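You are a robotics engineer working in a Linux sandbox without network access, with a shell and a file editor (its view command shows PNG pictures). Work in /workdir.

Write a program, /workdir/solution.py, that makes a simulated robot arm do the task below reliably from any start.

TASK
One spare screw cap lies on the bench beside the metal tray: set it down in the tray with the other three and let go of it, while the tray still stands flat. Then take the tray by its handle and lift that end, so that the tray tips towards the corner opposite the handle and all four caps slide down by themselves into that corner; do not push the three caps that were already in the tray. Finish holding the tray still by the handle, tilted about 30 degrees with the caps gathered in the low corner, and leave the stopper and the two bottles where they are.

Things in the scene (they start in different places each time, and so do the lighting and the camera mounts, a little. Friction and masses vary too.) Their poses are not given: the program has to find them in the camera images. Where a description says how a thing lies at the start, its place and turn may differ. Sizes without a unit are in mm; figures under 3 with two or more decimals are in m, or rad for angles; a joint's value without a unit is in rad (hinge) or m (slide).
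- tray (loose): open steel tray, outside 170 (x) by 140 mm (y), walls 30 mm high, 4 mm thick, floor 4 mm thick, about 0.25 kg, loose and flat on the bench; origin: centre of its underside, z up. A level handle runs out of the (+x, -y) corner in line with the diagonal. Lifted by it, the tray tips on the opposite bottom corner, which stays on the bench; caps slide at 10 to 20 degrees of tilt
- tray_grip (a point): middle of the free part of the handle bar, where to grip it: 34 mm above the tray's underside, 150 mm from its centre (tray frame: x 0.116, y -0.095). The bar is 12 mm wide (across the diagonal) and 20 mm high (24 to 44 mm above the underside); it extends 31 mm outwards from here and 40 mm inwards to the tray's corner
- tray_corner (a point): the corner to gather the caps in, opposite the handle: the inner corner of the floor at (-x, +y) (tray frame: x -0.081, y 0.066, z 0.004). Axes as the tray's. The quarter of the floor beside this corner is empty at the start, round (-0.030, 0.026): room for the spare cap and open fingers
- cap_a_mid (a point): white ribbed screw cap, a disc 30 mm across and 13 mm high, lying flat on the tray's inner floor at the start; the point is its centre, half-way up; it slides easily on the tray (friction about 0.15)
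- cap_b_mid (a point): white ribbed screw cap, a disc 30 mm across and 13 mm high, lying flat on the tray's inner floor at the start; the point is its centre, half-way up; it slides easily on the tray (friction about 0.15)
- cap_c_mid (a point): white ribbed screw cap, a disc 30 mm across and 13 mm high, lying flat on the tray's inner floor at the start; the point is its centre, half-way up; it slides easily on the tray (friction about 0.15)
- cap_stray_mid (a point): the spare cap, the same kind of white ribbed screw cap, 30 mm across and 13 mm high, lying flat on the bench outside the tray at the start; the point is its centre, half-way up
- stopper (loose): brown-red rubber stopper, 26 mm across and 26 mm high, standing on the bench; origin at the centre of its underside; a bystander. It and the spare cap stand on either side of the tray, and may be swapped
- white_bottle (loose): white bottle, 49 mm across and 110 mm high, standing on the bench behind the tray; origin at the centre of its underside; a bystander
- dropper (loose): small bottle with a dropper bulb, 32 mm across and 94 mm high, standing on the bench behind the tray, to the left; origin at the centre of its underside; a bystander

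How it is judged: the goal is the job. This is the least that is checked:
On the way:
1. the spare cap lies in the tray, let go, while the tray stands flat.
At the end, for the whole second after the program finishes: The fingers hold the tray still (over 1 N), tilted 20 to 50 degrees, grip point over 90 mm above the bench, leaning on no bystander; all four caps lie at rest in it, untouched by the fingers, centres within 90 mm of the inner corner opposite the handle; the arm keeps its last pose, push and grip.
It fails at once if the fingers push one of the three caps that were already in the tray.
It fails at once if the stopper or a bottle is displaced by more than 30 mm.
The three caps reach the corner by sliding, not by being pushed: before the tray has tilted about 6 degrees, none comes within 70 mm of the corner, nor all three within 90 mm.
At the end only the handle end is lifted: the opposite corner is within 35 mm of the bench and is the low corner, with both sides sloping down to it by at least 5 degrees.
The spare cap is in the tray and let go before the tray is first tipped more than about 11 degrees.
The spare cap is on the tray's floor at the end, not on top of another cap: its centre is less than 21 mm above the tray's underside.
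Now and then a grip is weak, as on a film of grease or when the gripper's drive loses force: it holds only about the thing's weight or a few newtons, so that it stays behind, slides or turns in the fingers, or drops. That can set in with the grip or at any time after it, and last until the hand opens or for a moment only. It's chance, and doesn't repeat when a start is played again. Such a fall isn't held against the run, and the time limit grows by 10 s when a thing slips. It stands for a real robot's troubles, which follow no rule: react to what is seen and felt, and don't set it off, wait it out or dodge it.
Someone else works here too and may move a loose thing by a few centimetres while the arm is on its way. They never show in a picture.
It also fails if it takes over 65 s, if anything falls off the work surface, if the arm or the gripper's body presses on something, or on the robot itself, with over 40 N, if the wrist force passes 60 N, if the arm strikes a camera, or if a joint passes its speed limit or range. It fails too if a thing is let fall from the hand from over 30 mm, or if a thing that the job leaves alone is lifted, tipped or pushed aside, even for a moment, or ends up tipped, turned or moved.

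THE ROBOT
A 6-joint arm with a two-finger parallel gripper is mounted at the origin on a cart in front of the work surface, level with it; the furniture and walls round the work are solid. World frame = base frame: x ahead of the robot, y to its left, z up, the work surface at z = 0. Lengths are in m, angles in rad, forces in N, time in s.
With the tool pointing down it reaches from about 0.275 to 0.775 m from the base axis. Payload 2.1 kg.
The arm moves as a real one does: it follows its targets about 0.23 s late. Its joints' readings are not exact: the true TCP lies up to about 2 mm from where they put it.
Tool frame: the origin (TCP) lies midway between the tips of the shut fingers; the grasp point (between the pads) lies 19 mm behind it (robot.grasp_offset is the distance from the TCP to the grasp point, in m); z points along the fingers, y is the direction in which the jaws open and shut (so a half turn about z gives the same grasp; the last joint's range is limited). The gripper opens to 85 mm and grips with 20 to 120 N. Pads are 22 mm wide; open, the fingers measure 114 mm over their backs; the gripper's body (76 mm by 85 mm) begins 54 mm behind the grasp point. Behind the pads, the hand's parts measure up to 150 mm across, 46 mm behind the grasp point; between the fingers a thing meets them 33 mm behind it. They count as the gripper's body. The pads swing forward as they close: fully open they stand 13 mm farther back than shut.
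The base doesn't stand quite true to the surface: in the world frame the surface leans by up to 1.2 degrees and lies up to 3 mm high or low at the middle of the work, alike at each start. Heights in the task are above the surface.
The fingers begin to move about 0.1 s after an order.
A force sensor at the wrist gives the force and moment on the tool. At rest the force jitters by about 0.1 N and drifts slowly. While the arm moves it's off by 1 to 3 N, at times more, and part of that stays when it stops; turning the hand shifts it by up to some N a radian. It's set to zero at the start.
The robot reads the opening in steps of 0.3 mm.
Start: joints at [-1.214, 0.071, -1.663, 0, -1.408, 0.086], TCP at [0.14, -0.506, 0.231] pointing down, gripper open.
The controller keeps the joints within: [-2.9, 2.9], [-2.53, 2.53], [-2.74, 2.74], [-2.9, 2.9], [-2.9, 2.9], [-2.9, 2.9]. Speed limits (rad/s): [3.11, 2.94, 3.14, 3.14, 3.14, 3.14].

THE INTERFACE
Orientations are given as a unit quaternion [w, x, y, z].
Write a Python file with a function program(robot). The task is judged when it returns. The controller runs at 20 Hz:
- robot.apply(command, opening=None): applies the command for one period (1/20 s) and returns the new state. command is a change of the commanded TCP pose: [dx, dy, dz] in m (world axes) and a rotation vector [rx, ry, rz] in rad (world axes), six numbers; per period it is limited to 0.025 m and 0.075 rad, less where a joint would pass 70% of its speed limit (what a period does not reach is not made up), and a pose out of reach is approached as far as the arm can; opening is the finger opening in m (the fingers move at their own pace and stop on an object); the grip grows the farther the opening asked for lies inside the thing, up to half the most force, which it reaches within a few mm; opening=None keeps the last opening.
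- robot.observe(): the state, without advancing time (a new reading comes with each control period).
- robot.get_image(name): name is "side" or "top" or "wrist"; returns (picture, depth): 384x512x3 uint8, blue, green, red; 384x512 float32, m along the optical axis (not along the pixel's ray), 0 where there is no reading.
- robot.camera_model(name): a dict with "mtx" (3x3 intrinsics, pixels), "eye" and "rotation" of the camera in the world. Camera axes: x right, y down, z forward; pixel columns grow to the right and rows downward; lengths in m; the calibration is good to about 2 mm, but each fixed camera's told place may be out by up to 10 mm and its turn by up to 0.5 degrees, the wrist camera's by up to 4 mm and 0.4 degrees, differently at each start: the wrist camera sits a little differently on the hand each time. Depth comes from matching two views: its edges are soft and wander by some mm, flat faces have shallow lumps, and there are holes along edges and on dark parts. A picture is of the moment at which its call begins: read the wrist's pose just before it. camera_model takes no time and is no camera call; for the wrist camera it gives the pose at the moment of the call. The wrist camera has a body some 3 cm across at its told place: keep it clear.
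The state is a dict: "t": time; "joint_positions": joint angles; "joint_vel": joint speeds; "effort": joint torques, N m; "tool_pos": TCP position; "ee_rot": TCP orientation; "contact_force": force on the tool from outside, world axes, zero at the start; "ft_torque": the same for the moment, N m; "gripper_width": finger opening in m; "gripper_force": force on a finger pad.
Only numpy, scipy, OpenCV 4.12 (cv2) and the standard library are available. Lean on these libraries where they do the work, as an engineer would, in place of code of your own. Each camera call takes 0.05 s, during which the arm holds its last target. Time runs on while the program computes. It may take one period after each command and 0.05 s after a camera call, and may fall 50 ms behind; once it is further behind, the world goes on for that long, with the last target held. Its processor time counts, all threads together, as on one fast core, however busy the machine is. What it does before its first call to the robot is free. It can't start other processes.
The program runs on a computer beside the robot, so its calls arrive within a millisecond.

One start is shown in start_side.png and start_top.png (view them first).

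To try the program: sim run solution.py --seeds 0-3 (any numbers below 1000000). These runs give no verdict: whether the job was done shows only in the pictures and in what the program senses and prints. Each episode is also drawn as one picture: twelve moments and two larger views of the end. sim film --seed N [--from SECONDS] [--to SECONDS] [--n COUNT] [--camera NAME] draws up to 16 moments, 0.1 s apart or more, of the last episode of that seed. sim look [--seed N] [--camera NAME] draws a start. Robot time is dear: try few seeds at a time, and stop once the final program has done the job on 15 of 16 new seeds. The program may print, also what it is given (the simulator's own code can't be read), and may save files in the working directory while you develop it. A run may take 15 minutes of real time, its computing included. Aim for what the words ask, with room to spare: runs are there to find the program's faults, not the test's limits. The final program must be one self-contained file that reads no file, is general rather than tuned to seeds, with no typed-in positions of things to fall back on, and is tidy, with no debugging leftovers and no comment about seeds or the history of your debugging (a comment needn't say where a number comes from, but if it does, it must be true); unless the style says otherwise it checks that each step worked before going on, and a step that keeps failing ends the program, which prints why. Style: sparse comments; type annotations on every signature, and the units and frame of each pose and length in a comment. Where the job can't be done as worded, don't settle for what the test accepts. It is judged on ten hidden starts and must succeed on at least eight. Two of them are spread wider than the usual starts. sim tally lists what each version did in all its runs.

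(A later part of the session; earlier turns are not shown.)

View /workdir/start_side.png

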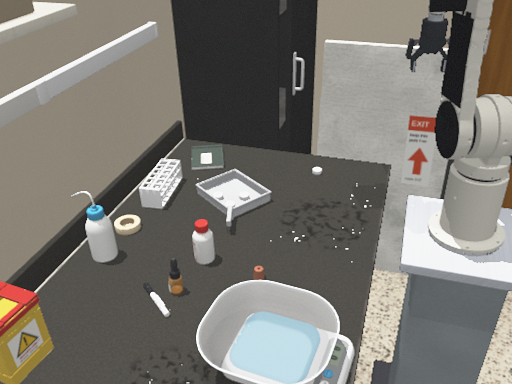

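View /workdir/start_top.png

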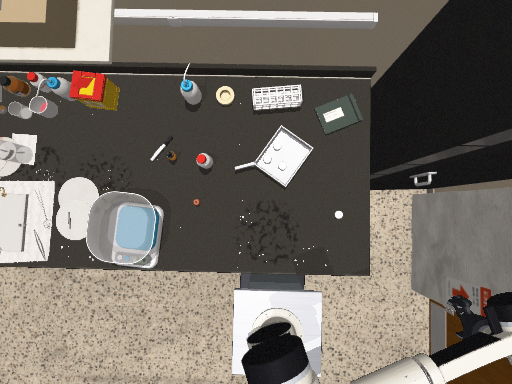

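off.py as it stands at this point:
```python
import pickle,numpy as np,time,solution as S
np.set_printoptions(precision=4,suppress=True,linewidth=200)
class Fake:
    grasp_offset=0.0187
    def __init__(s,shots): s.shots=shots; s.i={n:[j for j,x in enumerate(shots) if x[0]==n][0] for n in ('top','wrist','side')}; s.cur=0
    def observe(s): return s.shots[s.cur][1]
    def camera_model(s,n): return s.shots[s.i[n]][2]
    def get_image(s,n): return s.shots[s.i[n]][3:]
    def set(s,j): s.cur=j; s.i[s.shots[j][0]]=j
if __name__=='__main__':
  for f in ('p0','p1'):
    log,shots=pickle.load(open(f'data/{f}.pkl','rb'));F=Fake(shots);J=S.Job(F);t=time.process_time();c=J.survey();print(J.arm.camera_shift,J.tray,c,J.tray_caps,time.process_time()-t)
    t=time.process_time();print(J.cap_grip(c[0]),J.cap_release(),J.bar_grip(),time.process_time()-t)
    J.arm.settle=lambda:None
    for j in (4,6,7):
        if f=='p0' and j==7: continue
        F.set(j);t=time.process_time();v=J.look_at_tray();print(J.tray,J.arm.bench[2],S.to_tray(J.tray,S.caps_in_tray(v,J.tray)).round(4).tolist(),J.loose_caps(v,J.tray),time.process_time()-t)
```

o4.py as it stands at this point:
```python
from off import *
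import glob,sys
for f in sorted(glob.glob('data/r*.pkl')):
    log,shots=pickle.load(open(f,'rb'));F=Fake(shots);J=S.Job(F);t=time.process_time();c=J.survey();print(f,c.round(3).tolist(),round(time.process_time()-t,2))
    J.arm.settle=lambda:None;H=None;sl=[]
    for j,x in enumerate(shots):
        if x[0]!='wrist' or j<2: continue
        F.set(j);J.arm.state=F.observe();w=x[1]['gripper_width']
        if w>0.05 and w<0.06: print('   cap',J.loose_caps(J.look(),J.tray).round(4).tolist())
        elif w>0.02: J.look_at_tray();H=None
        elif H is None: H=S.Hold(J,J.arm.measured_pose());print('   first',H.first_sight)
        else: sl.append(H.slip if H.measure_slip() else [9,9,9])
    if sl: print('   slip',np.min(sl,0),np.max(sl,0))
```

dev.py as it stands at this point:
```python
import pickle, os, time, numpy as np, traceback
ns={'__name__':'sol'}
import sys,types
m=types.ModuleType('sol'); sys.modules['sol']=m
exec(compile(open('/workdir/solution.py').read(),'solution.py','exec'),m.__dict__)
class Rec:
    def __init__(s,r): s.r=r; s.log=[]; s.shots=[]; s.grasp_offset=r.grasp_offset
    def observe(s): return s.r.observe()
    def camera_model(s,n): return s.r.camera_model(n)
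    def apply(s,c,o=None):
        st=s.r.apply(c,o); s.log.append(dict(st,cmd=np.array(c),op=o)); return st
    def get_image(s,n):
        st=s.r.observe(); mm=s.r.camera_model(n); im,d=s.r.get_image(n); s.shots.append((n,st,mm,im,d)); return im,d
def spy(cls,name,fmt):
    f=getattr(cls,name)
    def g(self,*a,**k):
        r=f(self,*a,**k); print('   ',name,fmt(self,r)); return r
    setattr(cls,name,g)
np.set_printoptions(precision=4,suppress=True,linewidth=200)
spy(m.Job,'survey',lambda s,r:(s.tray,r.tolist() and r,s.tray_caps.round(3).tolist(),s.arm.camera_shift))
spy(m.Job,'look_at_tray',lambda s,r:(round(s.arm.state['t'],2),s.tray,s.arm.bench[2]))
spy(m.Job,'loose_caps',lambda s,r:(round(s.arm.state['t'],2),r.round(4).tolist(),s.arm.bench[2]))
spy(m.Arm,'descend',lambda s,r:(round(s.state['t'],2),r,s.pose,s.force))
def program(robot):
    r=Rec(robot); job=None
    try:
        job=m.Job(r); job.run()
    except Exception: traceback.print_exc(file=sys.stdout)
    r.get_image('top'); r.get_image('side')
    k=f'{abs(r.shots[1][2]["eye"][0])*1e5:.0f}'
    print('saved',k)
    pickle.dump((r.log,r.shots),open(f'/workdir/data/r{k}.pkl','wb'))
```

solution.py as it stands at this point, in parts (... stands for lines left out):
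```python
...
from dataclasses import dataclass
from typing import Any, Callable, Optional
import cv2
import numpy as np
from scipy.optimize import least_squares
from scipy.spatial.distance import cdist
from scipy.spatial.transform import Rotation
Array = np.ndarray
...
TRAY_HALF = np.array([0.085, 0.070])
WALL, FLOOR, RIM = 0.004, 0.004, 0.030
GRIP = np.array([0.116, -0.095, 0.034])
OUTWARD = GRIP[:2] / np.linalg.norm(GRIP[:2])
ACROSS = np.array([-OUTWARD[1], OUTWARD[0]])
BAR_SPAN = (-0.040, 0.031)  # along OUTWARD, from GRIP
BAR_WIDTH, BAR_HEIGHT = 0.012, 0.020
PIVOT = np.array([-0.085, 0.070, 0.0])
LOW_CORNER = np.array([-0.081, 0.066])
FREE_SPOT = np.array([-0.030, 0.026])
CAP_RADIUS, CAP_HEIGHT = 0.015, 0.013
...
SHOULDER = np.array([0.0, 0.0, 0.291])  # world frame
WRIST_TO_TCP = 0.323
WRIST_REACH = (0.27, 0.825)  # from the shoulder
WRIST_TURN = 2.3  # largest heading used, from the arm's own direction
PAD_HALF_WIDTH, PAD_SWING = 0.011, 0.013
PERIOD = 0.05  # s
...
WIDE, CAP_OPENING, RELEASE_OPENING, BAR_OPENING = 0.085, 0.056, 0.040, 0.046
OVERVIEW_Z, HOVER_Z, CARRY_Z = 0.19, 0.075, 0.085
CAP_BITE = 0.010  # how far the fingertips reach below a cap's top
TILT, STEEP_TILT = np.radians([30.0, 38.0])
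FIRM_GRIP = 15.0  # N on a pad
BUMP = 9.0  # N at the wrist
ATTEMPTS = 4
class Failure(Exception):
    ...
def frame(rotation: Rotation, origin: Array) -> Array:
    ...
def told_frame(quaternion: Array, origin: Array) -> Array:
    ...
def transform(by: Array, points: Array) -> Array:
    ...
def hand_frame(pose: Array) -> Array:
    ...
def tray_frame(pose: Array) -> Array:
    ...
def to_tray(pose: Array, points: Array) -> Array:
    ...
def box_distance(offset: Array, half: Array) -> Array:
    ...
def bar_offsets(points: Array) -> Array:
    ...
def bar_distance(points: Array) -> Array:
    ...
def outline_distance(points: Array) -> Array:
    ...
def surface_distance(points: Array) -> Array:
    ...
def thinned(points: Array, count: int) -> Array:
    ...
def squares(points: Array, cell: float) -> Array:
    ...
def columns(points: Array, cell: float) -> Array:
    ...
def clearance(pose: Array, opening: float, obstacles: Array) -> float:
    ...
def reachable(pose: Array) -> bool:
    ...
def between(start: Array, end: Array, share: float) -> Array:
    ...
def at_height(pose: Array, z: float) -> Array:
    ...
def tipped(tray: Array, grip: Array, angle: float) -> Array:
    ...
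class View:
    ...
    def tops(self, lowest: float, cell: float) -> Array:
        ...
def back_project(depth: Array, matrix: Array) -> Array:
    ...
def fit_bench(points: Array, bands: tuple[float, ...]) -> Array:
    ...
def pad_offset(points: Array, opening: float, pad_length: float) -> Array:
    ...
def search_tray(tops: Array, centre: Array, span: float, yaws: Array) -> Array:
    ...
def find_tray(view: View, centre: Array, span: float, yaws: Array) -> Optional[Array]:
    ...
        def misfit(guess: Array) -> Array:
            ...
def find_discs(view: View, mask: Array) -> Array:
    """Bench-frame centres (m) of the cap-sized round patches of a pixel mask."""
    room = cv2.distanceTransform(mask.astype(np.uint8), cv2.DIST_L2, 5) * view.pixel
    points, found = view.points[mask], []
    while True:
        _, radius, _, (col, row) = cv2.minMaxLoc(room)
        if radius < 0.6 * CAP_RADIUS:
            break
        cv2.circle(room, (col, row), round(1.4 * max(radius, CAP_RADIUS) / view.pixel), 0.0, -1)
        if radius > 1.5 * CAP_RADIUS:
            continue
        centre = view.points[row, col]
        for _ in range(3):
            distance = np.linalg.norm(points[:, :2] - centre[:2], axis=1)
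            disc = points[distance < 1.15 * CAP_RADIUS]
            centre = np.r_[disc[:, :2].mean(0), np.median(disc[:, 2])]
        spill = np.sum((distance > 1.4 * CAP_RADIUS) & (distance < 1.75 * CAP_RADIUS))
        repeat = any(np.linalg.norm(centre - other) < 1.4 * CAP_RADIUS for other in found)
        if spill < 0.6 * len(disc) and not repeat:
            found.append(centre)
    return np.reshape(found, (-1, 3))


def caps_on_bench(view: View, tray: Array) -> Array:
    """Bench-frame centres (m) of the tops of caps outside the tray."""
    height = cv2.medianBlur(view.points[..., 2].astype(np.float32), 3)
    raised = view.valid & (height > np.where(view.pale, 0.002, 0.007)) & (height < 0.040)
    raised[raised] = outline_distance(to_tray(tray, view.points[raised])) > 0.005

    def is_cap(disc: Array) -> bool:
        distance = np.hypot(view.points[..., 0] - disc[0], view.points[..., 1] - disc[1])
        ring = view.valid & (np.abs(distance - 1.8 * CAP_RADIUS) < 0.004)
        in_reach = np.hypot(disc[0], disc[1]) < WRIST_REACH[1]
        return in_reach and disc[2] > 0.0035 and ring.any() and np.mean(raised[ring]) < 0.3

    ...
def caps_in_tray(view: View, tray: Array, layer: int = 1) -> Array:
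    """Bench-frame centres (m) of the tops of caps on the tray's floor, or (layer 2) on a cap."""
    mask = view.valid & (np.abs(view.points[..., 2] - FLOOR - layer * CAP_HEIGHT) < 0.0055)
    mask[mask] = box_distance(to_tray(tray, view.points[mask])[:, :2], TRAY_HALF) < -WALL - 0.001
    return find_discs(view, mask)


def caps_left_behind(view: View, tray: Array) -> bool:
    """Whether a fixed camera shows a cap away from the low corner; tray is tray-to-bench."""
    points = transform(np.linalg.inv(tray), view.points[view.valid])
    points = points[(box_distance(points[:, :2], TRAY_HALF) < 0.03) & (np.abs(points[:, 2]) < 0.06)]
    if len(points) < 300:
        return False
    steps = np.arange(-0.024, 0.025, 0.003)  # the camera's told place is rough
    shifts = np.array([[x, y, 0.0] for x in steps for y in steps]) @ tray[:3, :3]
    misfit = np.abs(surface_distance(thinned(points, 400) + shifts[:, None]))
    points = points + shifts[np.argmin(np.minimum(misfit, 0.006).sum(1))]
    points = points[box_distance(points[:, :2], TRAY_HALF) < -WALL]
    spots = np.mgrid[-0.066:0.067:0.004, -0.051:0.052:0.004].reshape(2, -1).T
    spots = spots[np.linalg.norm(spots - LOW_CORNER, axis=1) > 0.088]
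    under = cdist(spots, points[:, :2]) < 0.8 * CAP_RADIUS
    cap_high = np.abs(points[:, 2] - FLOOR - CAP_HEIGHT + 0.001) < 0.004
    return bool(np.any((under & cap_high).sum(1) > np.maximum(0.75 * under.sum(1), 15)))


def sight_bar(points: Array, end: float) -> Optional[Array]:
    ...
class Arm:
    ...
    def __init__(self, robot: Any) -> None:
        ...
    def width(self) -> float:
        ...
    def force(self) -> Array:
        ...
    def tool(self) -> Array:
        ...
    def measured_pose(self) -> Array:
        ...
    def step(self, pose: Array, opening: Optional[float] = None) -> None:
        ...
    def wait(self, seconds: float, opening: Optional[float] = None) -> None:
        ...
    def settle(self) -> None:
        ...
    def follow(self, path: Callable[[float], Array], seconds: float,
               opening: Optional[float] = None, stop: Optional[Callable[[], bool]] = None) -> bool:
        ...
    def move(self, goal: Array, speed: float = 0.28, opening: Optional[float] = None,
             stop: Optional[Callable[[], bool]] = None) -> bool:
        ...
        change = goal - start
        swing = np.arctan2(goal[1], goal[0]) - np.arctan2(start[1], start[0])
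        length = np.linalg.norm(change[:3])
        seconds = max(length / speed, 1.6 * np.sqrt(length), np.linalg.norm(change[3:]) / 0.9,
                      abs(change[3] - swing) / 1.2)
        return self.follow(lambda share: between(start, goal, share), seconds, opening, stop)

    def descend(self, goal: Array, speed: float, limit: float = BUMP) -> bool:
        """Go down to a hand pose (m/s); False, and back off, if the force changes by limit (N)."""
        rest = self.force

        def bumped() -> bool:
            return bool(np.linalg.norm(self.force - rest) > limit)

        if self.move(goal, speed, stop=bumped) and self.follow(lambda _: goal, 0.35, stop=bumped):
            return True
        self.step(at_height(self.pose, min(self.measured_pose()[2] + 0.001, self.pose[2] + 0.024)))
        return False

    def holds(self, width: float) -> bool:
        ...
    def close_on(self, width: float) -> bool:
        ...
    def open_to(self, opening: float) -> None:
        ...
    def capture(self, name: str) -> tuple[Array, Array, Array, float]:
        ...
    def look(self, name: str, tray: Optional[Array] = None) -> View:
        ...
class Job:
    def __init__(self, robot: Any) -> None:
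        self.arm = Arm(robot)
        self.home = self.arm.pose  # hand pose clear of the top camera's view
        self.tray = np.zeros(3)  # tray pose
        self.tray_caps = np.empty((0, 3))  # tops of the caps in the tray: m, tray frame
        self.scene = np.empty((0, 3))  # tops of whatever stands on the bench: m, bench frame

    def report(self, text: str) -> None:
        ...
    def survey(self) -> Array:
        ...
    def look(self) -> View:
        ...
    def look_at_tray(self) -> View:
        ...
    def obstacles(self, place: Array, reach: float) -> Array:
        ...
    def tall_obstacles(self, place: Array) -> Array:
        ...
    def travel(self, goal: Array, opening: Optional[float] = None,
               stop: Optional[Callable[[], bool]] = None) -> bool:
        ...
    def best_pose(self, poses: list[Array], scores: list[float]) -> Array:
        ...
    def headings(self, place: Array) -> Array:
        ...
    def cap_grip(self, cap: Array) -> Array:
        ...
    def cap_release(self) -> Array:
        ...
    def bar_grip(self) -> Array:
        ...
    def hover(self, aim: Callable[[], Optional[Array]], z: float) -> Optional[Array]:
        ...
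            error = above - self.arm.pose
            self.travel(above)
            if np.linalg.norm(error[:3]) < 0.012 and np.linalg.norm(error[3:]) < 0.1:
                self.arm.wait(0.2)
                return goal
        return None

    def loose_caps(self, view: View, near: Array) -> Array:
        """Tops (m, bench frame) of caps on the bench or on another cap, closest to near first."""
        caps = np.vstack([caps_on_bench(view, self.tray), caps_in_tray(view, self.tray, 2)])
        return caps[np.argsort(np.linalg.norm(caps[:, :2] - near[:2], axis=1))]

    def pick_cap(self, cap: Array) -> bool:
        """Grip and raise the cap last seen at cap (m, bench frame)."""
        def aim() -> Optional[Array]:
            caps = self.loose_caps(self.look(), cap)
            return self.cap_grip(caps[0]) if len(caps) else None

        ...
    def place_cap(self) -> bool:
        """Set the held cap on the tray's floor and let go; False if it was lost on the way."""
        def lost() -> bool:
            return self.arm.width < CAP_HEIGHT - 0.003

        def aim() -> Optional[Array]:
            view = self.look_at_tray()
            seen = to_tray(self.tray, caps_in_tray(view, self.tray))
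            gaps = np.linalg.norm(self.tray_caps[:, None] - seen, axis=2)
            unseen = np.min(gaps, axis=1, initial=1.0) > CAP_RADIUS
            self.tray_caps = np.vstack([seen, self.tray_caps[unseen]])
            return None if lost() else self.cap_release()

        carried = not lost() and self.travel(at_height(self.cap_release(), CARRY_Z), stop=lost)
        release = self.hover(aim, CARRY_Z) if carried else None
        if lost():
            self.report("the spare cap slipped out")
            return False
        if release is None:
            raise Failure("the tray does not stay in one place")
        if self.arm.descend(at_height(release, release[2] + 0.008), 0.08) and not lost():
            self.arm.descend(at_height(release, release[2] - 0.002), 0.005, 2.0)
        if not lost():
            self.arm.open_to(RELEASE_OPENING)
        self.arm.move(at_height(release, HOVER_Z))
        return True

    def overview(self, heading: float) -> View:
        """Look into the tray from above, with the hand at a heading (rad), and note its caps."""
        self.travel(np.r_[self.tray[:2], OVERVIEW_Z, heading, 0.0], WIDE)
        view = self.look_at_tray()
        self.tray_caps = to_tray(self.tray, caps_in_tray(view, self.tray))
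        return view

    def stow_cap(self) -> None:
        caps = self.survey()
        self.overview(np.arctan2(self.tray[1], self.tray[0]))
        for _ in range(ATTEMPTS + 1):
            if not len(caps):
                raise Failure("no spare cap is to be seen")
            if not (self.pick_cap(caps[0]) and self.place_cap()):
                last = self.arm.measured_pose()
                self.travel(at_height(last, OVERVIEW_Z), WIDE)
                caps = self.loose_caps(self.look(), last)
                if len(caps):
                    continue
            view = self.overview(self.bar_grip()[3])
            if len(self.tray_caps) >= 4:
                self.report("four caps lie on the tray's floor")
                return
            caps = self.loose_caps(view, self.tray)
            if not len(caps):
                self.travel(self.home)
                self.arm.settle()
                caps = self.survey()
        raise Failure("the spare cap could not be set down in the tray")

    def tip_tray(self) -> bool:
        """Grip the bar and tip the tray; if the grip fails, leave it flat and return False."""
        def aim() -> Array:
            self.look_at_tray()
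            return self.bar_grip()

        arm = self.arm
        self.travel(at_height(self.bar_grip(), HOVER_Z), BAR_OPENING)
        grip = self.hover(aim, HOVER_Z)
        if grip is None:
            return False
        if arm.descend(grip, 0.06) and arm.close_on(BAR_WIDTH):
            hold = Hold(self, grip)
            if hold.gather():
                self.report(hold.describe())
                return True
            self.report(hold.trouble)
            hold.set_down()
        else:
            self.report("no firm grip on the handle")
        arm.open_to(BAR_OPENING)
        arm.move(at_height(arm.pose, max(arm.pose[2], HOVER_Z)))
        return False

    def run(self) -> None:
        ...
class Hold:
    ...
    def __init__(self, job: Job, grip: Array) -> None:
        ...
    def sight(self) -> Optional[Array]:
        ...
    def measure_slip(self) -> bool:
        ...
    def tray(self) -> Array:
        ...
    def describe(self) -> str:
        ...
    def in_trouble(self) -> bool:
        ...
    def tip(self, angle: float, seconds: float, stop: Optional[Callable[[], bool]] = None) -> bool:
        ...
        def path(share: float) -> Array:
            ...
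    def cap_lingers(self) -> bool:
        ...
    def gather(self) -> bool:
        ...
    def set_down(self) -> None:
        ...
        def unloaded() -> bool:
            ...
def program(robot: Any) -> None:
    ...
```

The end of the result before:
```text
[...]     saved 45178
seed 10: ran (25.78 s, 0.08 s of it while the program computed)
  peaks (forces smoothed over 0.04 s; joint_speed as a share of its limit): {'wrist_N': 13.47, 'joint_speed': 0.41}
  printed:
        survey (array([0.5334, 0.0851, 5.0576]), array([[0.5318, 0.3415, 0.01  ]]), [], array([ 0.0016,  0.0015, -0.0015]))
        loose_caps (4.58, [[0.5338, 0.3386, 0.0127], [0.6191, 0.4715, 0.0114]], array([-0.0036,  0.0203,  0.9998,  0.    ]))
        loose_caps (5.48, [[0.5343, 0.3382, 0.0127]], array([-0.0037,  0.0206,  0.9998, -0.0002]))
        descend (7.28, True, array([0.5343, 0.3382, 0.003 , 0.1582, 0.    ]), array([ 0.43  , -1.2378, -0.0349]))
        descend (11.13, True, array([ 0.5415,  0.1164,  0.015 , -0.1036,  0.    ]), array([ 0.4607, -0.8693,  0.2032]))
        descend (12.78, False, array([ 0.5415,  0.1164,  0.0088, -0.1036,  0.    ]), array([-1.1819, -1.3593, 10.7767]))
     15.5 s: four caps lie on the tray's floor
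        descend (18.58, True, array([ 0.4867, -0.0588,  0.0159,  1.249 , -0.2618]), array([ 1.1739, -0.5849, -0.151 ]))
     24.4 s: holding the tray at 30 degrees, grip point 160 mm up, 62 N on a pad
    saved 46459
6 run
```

```bash
cd /workdir; cat > ends.py <<'E'
from off import *
import cv2,glob,sys,os
fs=sorted(glob.glob('data/r*.pkl'),key=os.path.getmtime)[-int(sys.argv[1]):];T=[]
for f in fs:
    log,shots=pickle.load(open(f,'rb'));m=shots[-1][2];F=Fake(shots);J=S.Job(F);J.survey()
    p=S.transform(np.linalg.inv(S.told_frame(m['rotation'],m['eye'])),np.r_[J.tray[:2],0.06]);u=(m['mtx']@p/p[2])[:2].astype(int)
    im=cv2.resize(shots[-1][3][u[1]-65:u[1]+65,u[0]-65:u[0]+65],None,fx=3.5,fy=3.5,interpolation=cv2.INTER_CUBIC);cv2.putText(im,f[6:-4],(5,20),0,0.7,(0,255,255),2);T.append(im)
while len(T)%4:T.append(T[0]*0)
cv2.imwrite('m.png',np.vstack([np.hstack(T[i:i+4]) for i in range(0,len(T),4)]))
E
python3 ends.py 8
cat > o5.py <<'E'
from off import *
import glob,cv2
for f in sorted(glob.glob('data/r*.pkl')):
    log,shots=pickle.load(open(f,'rb'));F=Fake(shots);J=S.Job(F);J.survey();J.arm.settle=lambda:None
    for j,x in enumerate(shots[:-1]):
        if j==0 or x[1]['gripper_width']<0.02: continue
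        F.set(j);J.arm.state=F.observe()
        if x[0]=='wrist' and not 0.05<x[1]['gripper_width']<0.06: v=J.look_at_tray()
        else: v=J.arm.look(x[0],J.tray)
        H=v.points[...,2]
        for c in S.caps_on_bench(v,J.tray):
            d=np.linalg.norm(v.points[...,:2]-c[:2],axis=2);m=v.valid&v.pale&(H>0.002)&(H<0.02)
            print(f[5:],x[0],c,np.sqrt(np.linalg.eigvalsh(np.cov(v.points[m&(d<0.025)][:,:2].T))),round(m[v.valid&(abs(d-.027)<.004)].mean(),2))
E
python3 o5.py
```

View /workdir/m.png

```text
r45041.pkl top [ 0.3261 -0.267   0.0143] [0.0074 0.0086] 0.0
r45041.pkl wrist [ 0.7358 -0.1706  0.0124] [0.0043 0.0099] 0.03
r45041.pkl wrist [ 0.3394 -0.2528  0.0128] [0.0075 0.0079] 0.0
r45041.pkl wrist [ 0.3403 -0.2522  0.0127] [0.0075 0.0082] 0.0
r45165.pkl top [0.0727 0.0359 0.0083] [0.0094 0.0131] 0.25
r45165.pkl top [ 0.079  -0.0004  0.0079] [0.0091 0.013 ] 0.2
r45165.pkl top [0.4635 0.1874 0.01  ] [0.0077 0.0079] 0.0
r45165.pkl wrist [ 0.7477 -0.1554  0.0124] [0.0018 0.0097] 0.01
r45165.pkl wrist [0.4664 0.1875 0.0128] [0.0076 0.008 ] 0.0
r45165.pkl wrist [0.467  0.1877 0.0127] [0.0075 0.0082] 0.0
r45165.pkl wrist [ 0.8043 -0.1376  0.0123] [0.0061 0.0082] 0.0
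r45178.pkl top [0.0893 0.0174 0.0089] [0.0095 0.0128] 0.21
r45178.pkl top [ 0.5651 -0.2514  0.0091] [0.0073 0.0079] 0.0
r45178.pkl wrist [ 0.5412 -0.2661  0.0128] [0.0076 0.0082] 0.0
r45178.pkl wrist [ 0.5411 -0.2663  0.0128] [0.0075 0.0082] 0.0
r45768.pkl top [0.0796 0.0126 0.008 ] [0.0095 0.0131] 0.19
r45768.pkl top [0.4226 0.2788 0.0124] [0.0076 0.0081] 0.0
r45768.pkl wrist [0.4248 0.2841 0.0127] [0.0075 0.0079] 0.0
r45768.pkl wrist [0.425  0.2837 0.0127] [0.0074 0.0079] 0.0
r46277.pkl top [0.0851 0.0146 0.0088] [0.0091 0.0132] 0.24
r46277.pkl top [0.078  0.0399 0.0077] [0.0086 0.0133] 0.3
r46277.pkl top [0.5069 0.2621 0.0108] [0.0072 0.0079] 0.0
r46277.pkl top [ 0.0081 -0.0798  0.008 ] [0.0077 0.0132] 0.34
r46277.pkl wrist [0.5026 0.2568 0.0124] [0.0077 0.0086] 0.01
r46277.pkl wrist [0.5174 0.252  0.0127] [0.0076 0.0079] 0.0
r46277.pkl wrist [0.5175 0.2526 0.0127] [0.0075 0.008 ] 0.0
r46459.pkl top [0.0774 0.0041 0.0079] [0.009  0.0127] 0.19
r46459.pkl top [0.5318 0.3415 0.0101] [0.0078 0.0079] 0.0
r46459.pkl wrist [0.5338 0.3386 0.0127] [0.0078 0.0081] 0.0
r46459.pkl wrist [0.6191 0.4715 0.0114] [0.0038 0.0061] 0.0
r46459.pkl wrist [0.5343 0.3382 0.0127] [0.0076 0.0082] 0.0
r47285.pkl top [0.0532 0.0697 0.0072] [0.0102 0.0133] 0.22
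r47285.pkl top [ 0.0727 -0.0051  0.0081] [0.0101 0.0131] 0.27
r47285.pkl top [0.0722 0.0269 0.0088] [0.0088 0.0133] 0.17
r47285.pkl top [0.5051 0.3623 0.0085] [0.0073 0.0085] 0.0
r47285.pkl top [0.3997 0.4421 0.0121] [0.003  0.0133] 0.1
r47285.pkl wrist [0.5135 0.3531 0.0127] [0.0074 0.0079] 0.0
r47285.pkl wrist [0.5142 0.3528 0.0127] [0.0075 0.0079] 0.0
r47315.pkl top [0.0813 0.0028 0.0075] [0.0096 0.013 ] 0.18
r47315.pkl top [0.547  0.3113 0.0074] [0.0072 0.0078] 0.0
r47315.pkl top [0.0634 0.0502 0.0098] [0.0091 0.0136] 0.21
r47315.pkl top [0.0758 0.0265 0.0099] [0.0089 0.0138] 0.18
r47315.pkl wrist [0.5457 0.307  0.0128] [0.0036 0.0094] 0.0
r47315.pkl wrist [0.5458 0.3128 0.0128] [0.0075 0.008 ] 0.0
r47315.pkl wrist [0.4412 0.4418 0.0115] [0.002  0.0096] 0.0
r47315.pkl wrist [0.5458 0.3134 0.0127] [0.0075 0.0081] 0.0
r47584.pkl top [0.0766 0.0068 0.0098] [0.0096 0.0132] 0.13
r47584.pkl top [0.0653 0.0375 0.0098] [0.0084 0.0135] 0.25
r47584.pkl top [ 0.4723 -0.2658  0.0122] [0.0078 0.0084] 0.0
r47584.pkl wrist [ 0.4855 -0.271   0.0127] [0.0074 0.0078] 0.0
r47584.pkl wrist [ 0.4863 -0.2714  0.0128] [0.0076 0.008 ] 0.0
r47753.pkl top [0.07   0.037  0.0096] [0.009  0.0133] 0.17
r47753.pkl top [ 0.4251 -0.1942  0.0126] [0.0081 0.0082] 0.0
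r47753.pkl top [ 0.0794 -0.0029  0.0092] [0.008  0.0142] 0.14
r47753.pkl wrist [ 0.4148 -0.1656  0.0127] [0.0076 0.0083] 0.0
r47753.pkl wrist [ 0.4148 -0.1651  0.0128] [0.0075 0.008 ] 0.0
```

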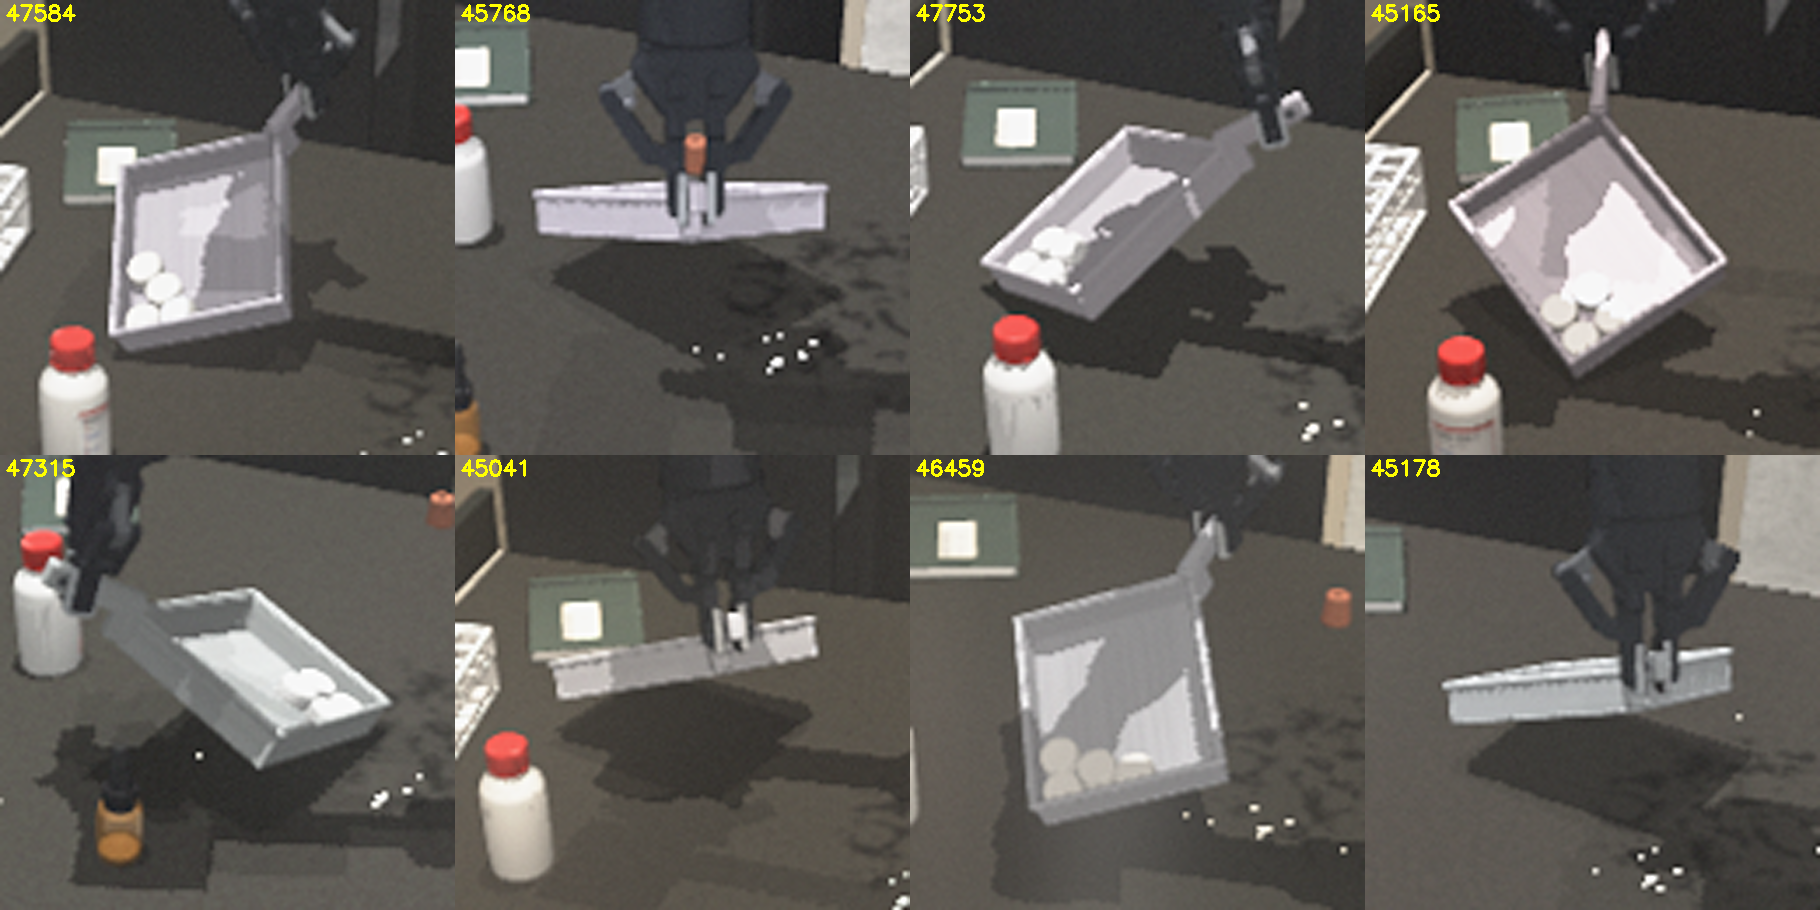

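```bash
cd /workdir; python3 - <<'E'
s=open('solution.py').read()
def rep(a,b):
    global s
    assert s.count(a)==1,a
    s=s.replace(a,b)
def cut(a,b,new):
    global s
    i=s.index(a);j=s.index(b,i);s=s[:i]+new+s[j:]
cut("    def is_cap(","def caps_left_behind",'''    cap_like = raised & view.pale & (height < 0.020)

    def is_cap(disc: Array) -> bool:
        distance = np.hypot(view.points[..., 0] - disc[0], view.points[..., 1] - disc[1])
        ring = view.valid & (np.abs(distance - 1.8 * CAP_RADIUS) < 0.004)
        patch = view.points[cap_like & (distance < 1.6 * CAP_RADIUS), :2]
        if len(patch) < 10 or not ring.any() or np.hypot(disc[0], disc[1]) > WRIST_REACH[1]:
            return False
        radii = 2 * np.sqrt(np.abs(np.linalg.eigvalsh(np.cov(patch.T)))) / CAP_RADIUS
        return disc[2] > 0.0035 and radii[0] > 0.85 and radii[1] < 1.3 and np.mean(raised[ring]) < 0.3

    return np.reshape(list(filter(is_cap, find_discs(view, cap_like))), (-1, 3))


def tray_contents(view: View, tray: Array, lowest: float) -> Array:
    """Mask of the pixels inside the tray's walls that are over lowest (m above the bench)."""
    mask = view.valid & (view.points[..., 2] > lowest) & (view.points[..., 2] < 0.040)
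    mask[mask] = box_distance(to_tray(tray, view.points[mask])[:, :2], TRAY_HALF) < -WALL - 0.004
    return mask


''')
rep("if spill < 0.6 * len(disc)","if spill < 0.8 * len(disc)")
rep('''    def descend(self, goal: Array, speed: float, limit: float = BUMP) -> bool:
        """Go down to a hand pose (m/s); False, and back off, if the force changes by limit (N)."""
        rest = self.force

        def bumped() -> bool:
            return bool(np.linalg.norm(self.force - rest) > limit)
''','''    def descend(self, goal: Array, speed: float, limit: float = BUMP,
                stop: Callable[[], bool] = lambda: False) -> bool:
        """Go down to a hand pose (m/s); halt with False on stop() or a force of limit (N)."""
        rest = self.force

        def bumped() -> bool:
            return stop() or bool(np.linalg.norm(self.force - rest) > limit)
''')
rep('''        self.scene = np.empty''','''        self.covered = 0.0  # area of the tray's floor that has things on it, m^2
        self.scene = np.empty''')
rep('''    def loose_caps(self, view: View, near: Array) -> Array:
        """Tops (m, bench frame) of caps on the bench or on another cap, closest to near first."""
        caps = np.vstack([caps_on_bench(view, self.tray), caps_in_tray(view, self.tray, 2)])
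''','''    def caps_in_tray(self, view: View, layer: int = 1) -> Array:
        """Tops (m, bench frame) of the caps in the tray, from this layer up."""
        return find_discs(view, tray_contents(view, self.tray, FLOOR + layer * CAP_HEIGHT - 0.004))

    def loose_caps(self, view: View, near: Array) -> Array:
        """Tops (m, bench frame) of caps on the bench or on another cap, closest to near first."""
        caps = np.vstack([caps_on_bench(view, self.tray), self.caps_in_tray(view, 2)])
''')
rep('''            return self.cap_grip(caps[0]) if len(caps) else None
''','''            found = len(caps) and np.linalg.norm(caps[0, :2] - cap[:2]) < 0.1
            return self.cap_grip(caps[0]) if found else None
''')
rep("return self.arm.width < CAP_HEIGHT - 0.003",'return self.arm.width < 1.6 * CAP_RADIUS and self.arm.state["gripper_force"] < 0.5')
rep("seen = to_tray(self.tray, caps_in_tray(view, self.tray))","seen = to_tray(self.tray, self.caps_in_tray(view))")
cut("        carried = not lost()","    def tip_tray",'''        if not lost():
            self.travel(at_height(self.cap_release(), CARRY_Z), stop=lost)
        for _ in range(ATTEMPTS):
            if lost():
                self.report("the spare cap slipped out")
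                return False
            release = self.hover(aim, CARRY_Z)
            if release is None:
                continue
            lowered = self.arm.descend(at_height(release, release[2] + 0.012), 0.08, stop=lost)
            if lowered:
                self.arm.descend(at_height(release, release[2] - 0.002), 0.0055, 2.5, lost)
            if lowered and not lost():
                self.arm.open_to(RELEASE_OPENING)
                self.arm.move(at_height(release, HOVER_Z))
                return True
            self.arm.move(at_height(release, CARRY_Z))
        raise Failure("the spare cap cannot be lowered into the tray")

    def overview(self, heading: float) -> View:
        """Look into the tray from above, with the hand at a heading (rad), and note its caps."""
        self.travel(np.r_[self.tray[:2], OVERVIEW_Z, heading, 0.0], WIDE)
        view = self.look_at_tray()
        self.tray_caps = to_tray(self.tray, self.caps_in_tray(view))
        contents = view.points[tray_contents(view, self.tray, FLOOR + 0.7 * CAP_HEIGHT)]
        self.covered = len(np.unique(squares(contents, 0.0015))) * 0.0015 ** 2
        return view

    def stow_cap(self) -> None:
        caps = self.survey()
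        self.overview(np.arctan2(self.tray[1], self.tray[0]))
        fuller = self.covered + 0.5 * np.pi * CAP_RADIUS ** 2  # a dropped cap may lie aslant
        for _ in range(ATTEMPTS + 1):
            if not len(caps):
                raise Failure("no spare cap is to be seen")
            if not (self.pick_cap(caps[0]) and self.place_cap()):
                last = self.arm.measured_pose()
                self.travel(at_height(last, OVERVIEW_Z), WIDE)
                caps = self.loose_caps(self.look(), last)
                if len(caps):
                    continue
            caps = self.loose_caps(self.overview(self.bar_grip()[3]), self.tray)
            if len(caps):
                continue
            if len(self.tray_caps) >= 4 or self.covered > fuller:
                self.report("the spare cap lies in the tray")
                return
            self.travel(self.home)
            self.arm.settle()
            caps = self.survey()
        raise Failure("the spare cap could not be set down in the tray")

''')
open('solution.py','w').write(s)
d=open('dev.py').read()
d=d.replace("def program(robot):","spy(m.Job,'overview',lambda s,r:(len(s.tray_caps),round(s.covered/707e-6,2),s.tray_caps[:,:2].round(3).tolist()))\ndef program(robot):")
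open('dev.py','w').write(d)
d=d.replace("st=s.r.apply(c,o);","""cur=s.r.observe(); o0=o; s.want=o if o is not None else getattr(s,'want',None)
        if not hasattr(s,'n'): s.n=0; s.m=0; s.k=0; s.mode=int(abs(s.shots[1][2]['eye'][0])*1e5)%3; print('mode',s.mode)
        w=cur['gripper_width']; z=cur['tool_pos'][2]
        if 0.02<w<0.033 and cur['gripper_force']>5 and (z>0.05 or s.n): s.n+=1
        if s.n==[12,25,45][s.mode] and s.m==0: s.m=1; s.k=4; print('INJECT cap',cur['t'],cur['tool_pos'])
        if 0.008<w<0.014 and cur['gripper_force']>5 and z>[0.135,0.07,0.12][s.mode] and s.m<2: s.m=2; s.k=8; print('INJECT tray',cur['t'])
        o=s.want
        if s.k: s.k-=1; o=0.034 if s.m==1 else 0.016
        st=s.r.apply(c,o);""")
open('inj.py','w').write(d)
E
OMP_NUM_THREADS=1 python3 o4.py | grep pkl; sim run inj.py --seeds 11-14 | cut -c1-200 | grep -v "look_at"
```

```text
data/r45041.pkl [[0.326, -0.267, 0.014]] 0.15
data/r45165.pkl [[0.464, 0.187, 0.01]] 0.14
data/r45178.pkl [[0.565, -0.251, 0.009]] 0.13
data/r45768.pkl [[0.423, 0.279, 0.012]] 0.15
data/r46277.pkl [[0.507, 0.262, 0.011]] 0.1
data/r46459.pkl [[0.532, 0.341, 0.01]] 0.12
data/r47285.pkl [[0.505, 0.362, 0.008]] 0.12
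data/r47315.pkl [[0.547, 0.311, 0.007]] 0.13
data/r47584.pkl [[0.472, -0.266, 0.012]] 0.14
data/r47753.pkl [[0.425, -0.194, 0.013]] 0.17
seed 11: ran (43.04 s, 0.14 s of it while the program computed)
  peaks (forces smoothed over 0.04 s; joint_speed as a share of its limit): {'wrist_N': 16.03, 'joint_speed': 0.41}
  printed:
        survey (array([ 0.5564, -0.0963,  2.7506]), array([[0.393 , 0.3363, 0.0095]]), [], array([ 0.0025, -0.0019, -0.0013]))
    mode 0
        overview (3, 2.96, [[-0.005, 0.001], [0.043, -0.033], [0.049, 0.025]])
        loose_caps (4.94, [[0.4066, 0.3371, 0.0127]], array([-0.0076,  0.0139,  0.9999,  0.004 ]))
        loose_caps (5.84, [[0.4074, 0.337, 0.0127]], array([-0.0075,  0.0138,  0.9999,  0.0039]))
        descend (7.64, True, array([ 0.4074,  0.337 ,  0.003 , -0.6949,  0.    ]), array([ 0.4541, -0.0902,  0.2279]))
    INJECT cap 9.1417 [0.4088 0.3355 0.1469]
      9.5 s: the spare cap slipped out
        loose_caps (10.29, [[0.449, 0.3824, 0.0127]], array([-0.0076,  0.0138,  0.9999,  0.0042]))
        loose_caps (11.29, [[0.4497, 0.3832, 0.0127]], array([-0.0076,  0.0139,  0.9999,  0.0043]))
        loose_caps (12.19, [[0.4501, 0.3831, 0.0127]], array([-0.0077,  0.014 ,  0.9999,  0.0042]))
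        descend (13.99, True, array([ 0.4501,  0.3831,  0.003 , -0.7217,  0.    ]), array([0.5709, 0.0363, 0.2144]))
        descend (19.99, True, array([ 0.5949, -0.1354,  0.019 , -1.2453,  0.    ]), array([ 0.1066, -0.0808, -0.0429]))
        descend (22.14, False, array([ 0.5949, -0.1354,  0.0088, -1.2453,  0.    ]), array([-1.2501, -0.0144,  8.9454]))
        overview (4, 4.06, [[-0.037, 0.026], [-0.005, 0.002], [0.049, 0.025], [0.042, -0.033]])
        loose_caps (23.89, [], array([-0.0079,  0.0141,  0.9999,  0.0041]))
     23.9 s: the spare cap lies in the tray
        descend (26.99, True, array([ 0.4991,  0.0347,  0.0159, -1.0759, -0.2618]), array([-0.0272,  0.3732,  0.2514]))
    INJECT tray 30.8417
     31.1 s: the grip on the handle went weak
        descend (35.84, True, array([ 0.496 ,  0.0172,  0.0159, -1.0249, -0.2618]), array([-0.1309,  0.0601,  0.3717]))
     41.6 s: holding the tray at 30 degrees, grip point 160 mm up, 61 N on a pad
    saved 45027
seed 12: stopped at 40.21 s: the program stopped with an error, or used up its computing time (40.21 s, 0.11 s of it while the program computed)
  peaks (forces smoothed over 0.04 s; joint_speed as a share of its limit): {'wrist_N': 16.0, 'joint_speed': 0.35}
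  printed:
    Traceback (most recent call last):
      File "/workdir/inj.py", line 41, in program
        pickle.dump((r.log,r.shots),open(f'/workdir/data/r{k}.pkl','wb'))
        ~~~~~~~~~~~^^^^^^^^^^^^^^^^^^^^^^^^^^^^^^^^^^^^^^^^^^^^^^^^^^^^^^
    OSError: [Errno 27] File too large
        survey (array([0.5353, 0.1182, 5.5861]), array([[ 0.4429, -0.2527,  0.0088]]), [], array([-0.0019, -0.0006,  0.0022]))
    mode 0
        overview (3, 3.01, [[0.033, 0.018], [0.047, -0.042], [-0.026, -0.025]])
        loose_caps (5.11, [[0.4476, -0.2598, 0.0127]], array([-0.0043,  0.0181,  0.9998,  0.0018]))
        loose_caps (6.01, [[0.4482, -0.26, 0.0128]], array([-0.0046,  0.018 ,  0.9998,  0.0021]))
        descend (7.81, True, array([ 0.4482, -0.26  ,  0.003 ,  0.2173,  0.    ]), array([ 0.482 , -0.1306,  0.1692]))
    INJECT cap 9.3583 [ 0.4844 -0.2033  0.0811]
      9.8 s: the spare cap slipped out
        loose_caps (10.81, [[0.522, -0.1141, 0.0127]], array([-0.0053,  0.018 ,  0.9998,  0.0019]))
        loose_caps (11.81, [[0.5223, -0.1151, 0.0128]], array([-0.0052,  0.0178,  0.9998,  0.002 ]))
        loose_caps (12.71, [[0.5227, -0.115, 0.0128]], array([-0.0053,  0.0177,  0.9998,  0.0021]))
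        descend (14.51, True, array([ 0.5227, -0.115 ,  0.003 ,  0.6156,  0.    ]), array([ 0.5428, -0.1182,  0.2277]))
        descend (18.51, True, array([0.5283, 0.1529, 0.019 , 1.401 , 0.    ]), array([ 0.9472,  0.0715, -0.147 ]))
        descend (20.66, False, array([0.5283, 0.1529, 0.0088, 1.401 , 0.    ]), array([-0.3976, -0.2809, 10.7174]))
        overview (4, 3.95, [[-0.03, 0.026], [-0.026, -0.025], [0.033, 0.018], [0.047, -0.042]])
        loose_caps (22.51, [], array([-0.0056,  0.0148,  0.9999,  0.002 ]))
     22.5 s: the spare cap lies in the tray
        descend (25.56, True, array([ 0.5621, -0.033 ,  0.0159,  1.7611, -0.2618]), array([0.7734, 0.3055, 0.5023]))
    INJECT tray 29.4583
     29.7 s: the handle slid in the fingers
        descend (34.31, True, array([ 0.5689, -0.0171,  0.0159,  1.8079, -0.2618]), array([0.8376, 0.3883, 0.4309]))
     40.1 s: holding the tray at 30 degrees, grip point 160 mm up, 62 N on a pad
    saved 45415
seed 13: ran (37.91 s, 0.16 s of it while the program computed)
  peaks (forces smoothed over 0.04 s; joint_speed as a share of its limit): {'wrist_N': 16.86, 'joint_speed': 0.37}; upsets: ['cap_stray was moved 32 mm at 3.8 s']
  printed:
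        survey (array([ 0.5246, -0.0417,  2.7462]), array([[0.4329, 0.3399, 0.0112]]), [], array([-0.0006, -0.0028,  0.0017]))
    mode 1
        overview (3, 2.94, [[-0.032, -0.032], [0.014, 0.005], [0.051, -0.045]])
        loose_caps (4.81, [[0.4099, 0.3087, 0.0127]], array([-0.0008,  0.013 ,  0.9999,  0.0013]))
        loose_caps (5.81, [[0.4097, 0.3083, 0.0128]], array([-0.0007,  0.013 ,  0.9999,  0.0012]))
        descend (7.61, True, array([ 0.4097,  0.3083,  0.003 , -0.3411,  0.    ]), array([ 0.3376, -0.9692,  0.2603]))
    INJECT cap 9.7583 [0.539  0.0351 0.0862]
     10.5 s: the spare cap slipped out
        loose_caps (11.56, [], array([-0.0049,  0.0117,  0.9999,  0.002 ]))
        overview (4, 3.93, [[-0.033, 0.048], [0.014, 0.005], [-0.032, -0.032], [0.051, -0.045]])
        loose_caps (12.56, [], array([-0.0036,  0.0112,  0.9999,  0.0014]))
     12.6 s: the spare cap lies in the tray
        descend (15.66, True, array([ 0.4482,  0.0827,  0.0159, -1.0825, -0.2618]), array([ 0.0091, -0.0245, -0.0824]))
    INJECT tray 18.0083
     18.3 s: the grip on the handle went weak
        descend (22.06, True, array([ 0.4433,  0.0746,  0.0159, -1.0478, -0.2618]), array([ 0.2162,  0.1409, -0.1026]))
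     22.8 s: the grip on the handle went weak
        descend (25.91, True, array([ 0.4426,  0.0741,  0.0159, -1.0441, -0.2618]), array([-0.1717,  0.0277, -0.1589]))
     26.7 s: the grip on the handle went weak
        descend (30.66, True, array([ 0.4425,  0.0741,  0.0159, -1.0452, -0.2618]), array([-0.0604,  0.2305, -0.0287]))
     36.5 s: holding the tray at 30 degrees, grip point 160 mm up, 61 N on a pad
    saved 47528
seed 14: stopped at 47.50 s: the program stopped with an error, or used up its computing time (47.5 s, 0.1 s of it while the program computed)
  peaks (forces smoothed over 0.04 s; joint_speed as a share of its limit): {'wrist_N': 12.15, 'joint_speed': 0.42}
  printed:
    Traceback (most recent call last):
      File "/workdir/inj.py", line 41, in program
        pickle.dump((r.log,r.shots),open(f'/workdir/data/r{k}.pkl','wb'))
        ~~~~~~~~~~~^^^^^^^^^^^^^^^^^^^^^^^^^^^^^^^^^^^^^^^^^^^^^^^^^^^^^^
    OSError: [Errno 27] File too large
        survey (array([ 0.4849, -0.0772,  2.1306]), array([[0.5631, 0.3767, 0.0079]]), [], array([ 0.0012, -0.0018,  0.0005]))
    mode 0
        overview (3, 3.0, [[-0.024, -0.032], [0.053, -0.038], [0.05, 0.035]])
        loose_caps (4.75, [[0.5677, 0.3698, 0.0127]], array([-0.0012,  0.0199,  0.9998, -0.0019]))
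        loose_caps (5.65, [[0.568, 0.3692, 0.0127]], array([-0.0011,  0.0198,  0.9998, -0.0019]))
        descend (7.45, True, array([ 0.568 ,  0.3692,  0.003 , -0.1578,  0.    ]), array([-0.0438,  0.0915,  0.0694]))
    INJECT cap 8.95 [0.5689 0.3667 0.1318]
      9.3 s: the spare cap slipped out
        loose_caps (10.35, [[0.5772, 0.3599, 0.0126]], array([-0.0012,  0.0196,  0.9998, -0.0017]))
        loose_caps (11.3, [[0.5772, 0.3605, 0.0127]], array([-0.0012,  0.0198,  0.9998, -0.0019]))
        loose_caps (12.2, [[0.5775, 0.3601, 0.0128]], array([-0.0012,  0.02  ,  0.9998, -0.0019]))
        descend (14.0, True, array([ 0.5775,  0.3601,  0.003 , -0.1041,  0.    ]), array([0.3005, 0.136 , 0.0669]))
        descend (19.55, True, array([ 0.477 , -0.1175,  0.019 ,  0.1577,  0.    ]), array([0.1181, 0.0928, 0.0068]))
        descend (21.7, False, array([ 0.477 , -0.1175,  0.0087,  0.1577,  0.    ]), array([-1.2575,  0.4023, 12.7276]))
        overview (4, 4.0, [[-0.021, 0.027], [-0.024, -0.032], [0.049, 0.034], [0.053, -0.038]])
        loose_caps (24.95, [], array([ 0.0004,  0.0141,  0.9999, -0.0011]))
     24.9 s: the spare cap lies in the tray
        descend (28.0, True, array([ 0.507 ,  0.0603,  0.0159, -1.7092, -0.2618]), array([-0.1191,  0.1117, -0.0144]))
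    INJECT tray 31.9
     32.1 s: the handle slid in the fingers
        descend (36.85, True, array([ 0.4932,  0.0473,  0.0159, -1.6561, -0.2618]), array([ 0.0287,  0.1937, -0.0013]))
     37.6 s: the grip on the handle went weak
        descend (41.6, True, array([ 0.4934,  0.0471,  0.0159, -1.6538, -0.2618]), array([-0.0215, -0.082 ,  0.1705]))
     47.4 s: holding the tray at 30 degrees, grip point 160 mm up, 61 N on a pad
    saved 45070
seed 11 drawn, picture: /workdir/pics/film_20_11.png
seed 12 drawn, picture: /workdir/pics/film_20_12.png
seed 13 drawn, picture: /workdir/pics/film_20_13.png
seed 14 drawn, picture: /workdir/pics/film_20_14.png
4 run
```

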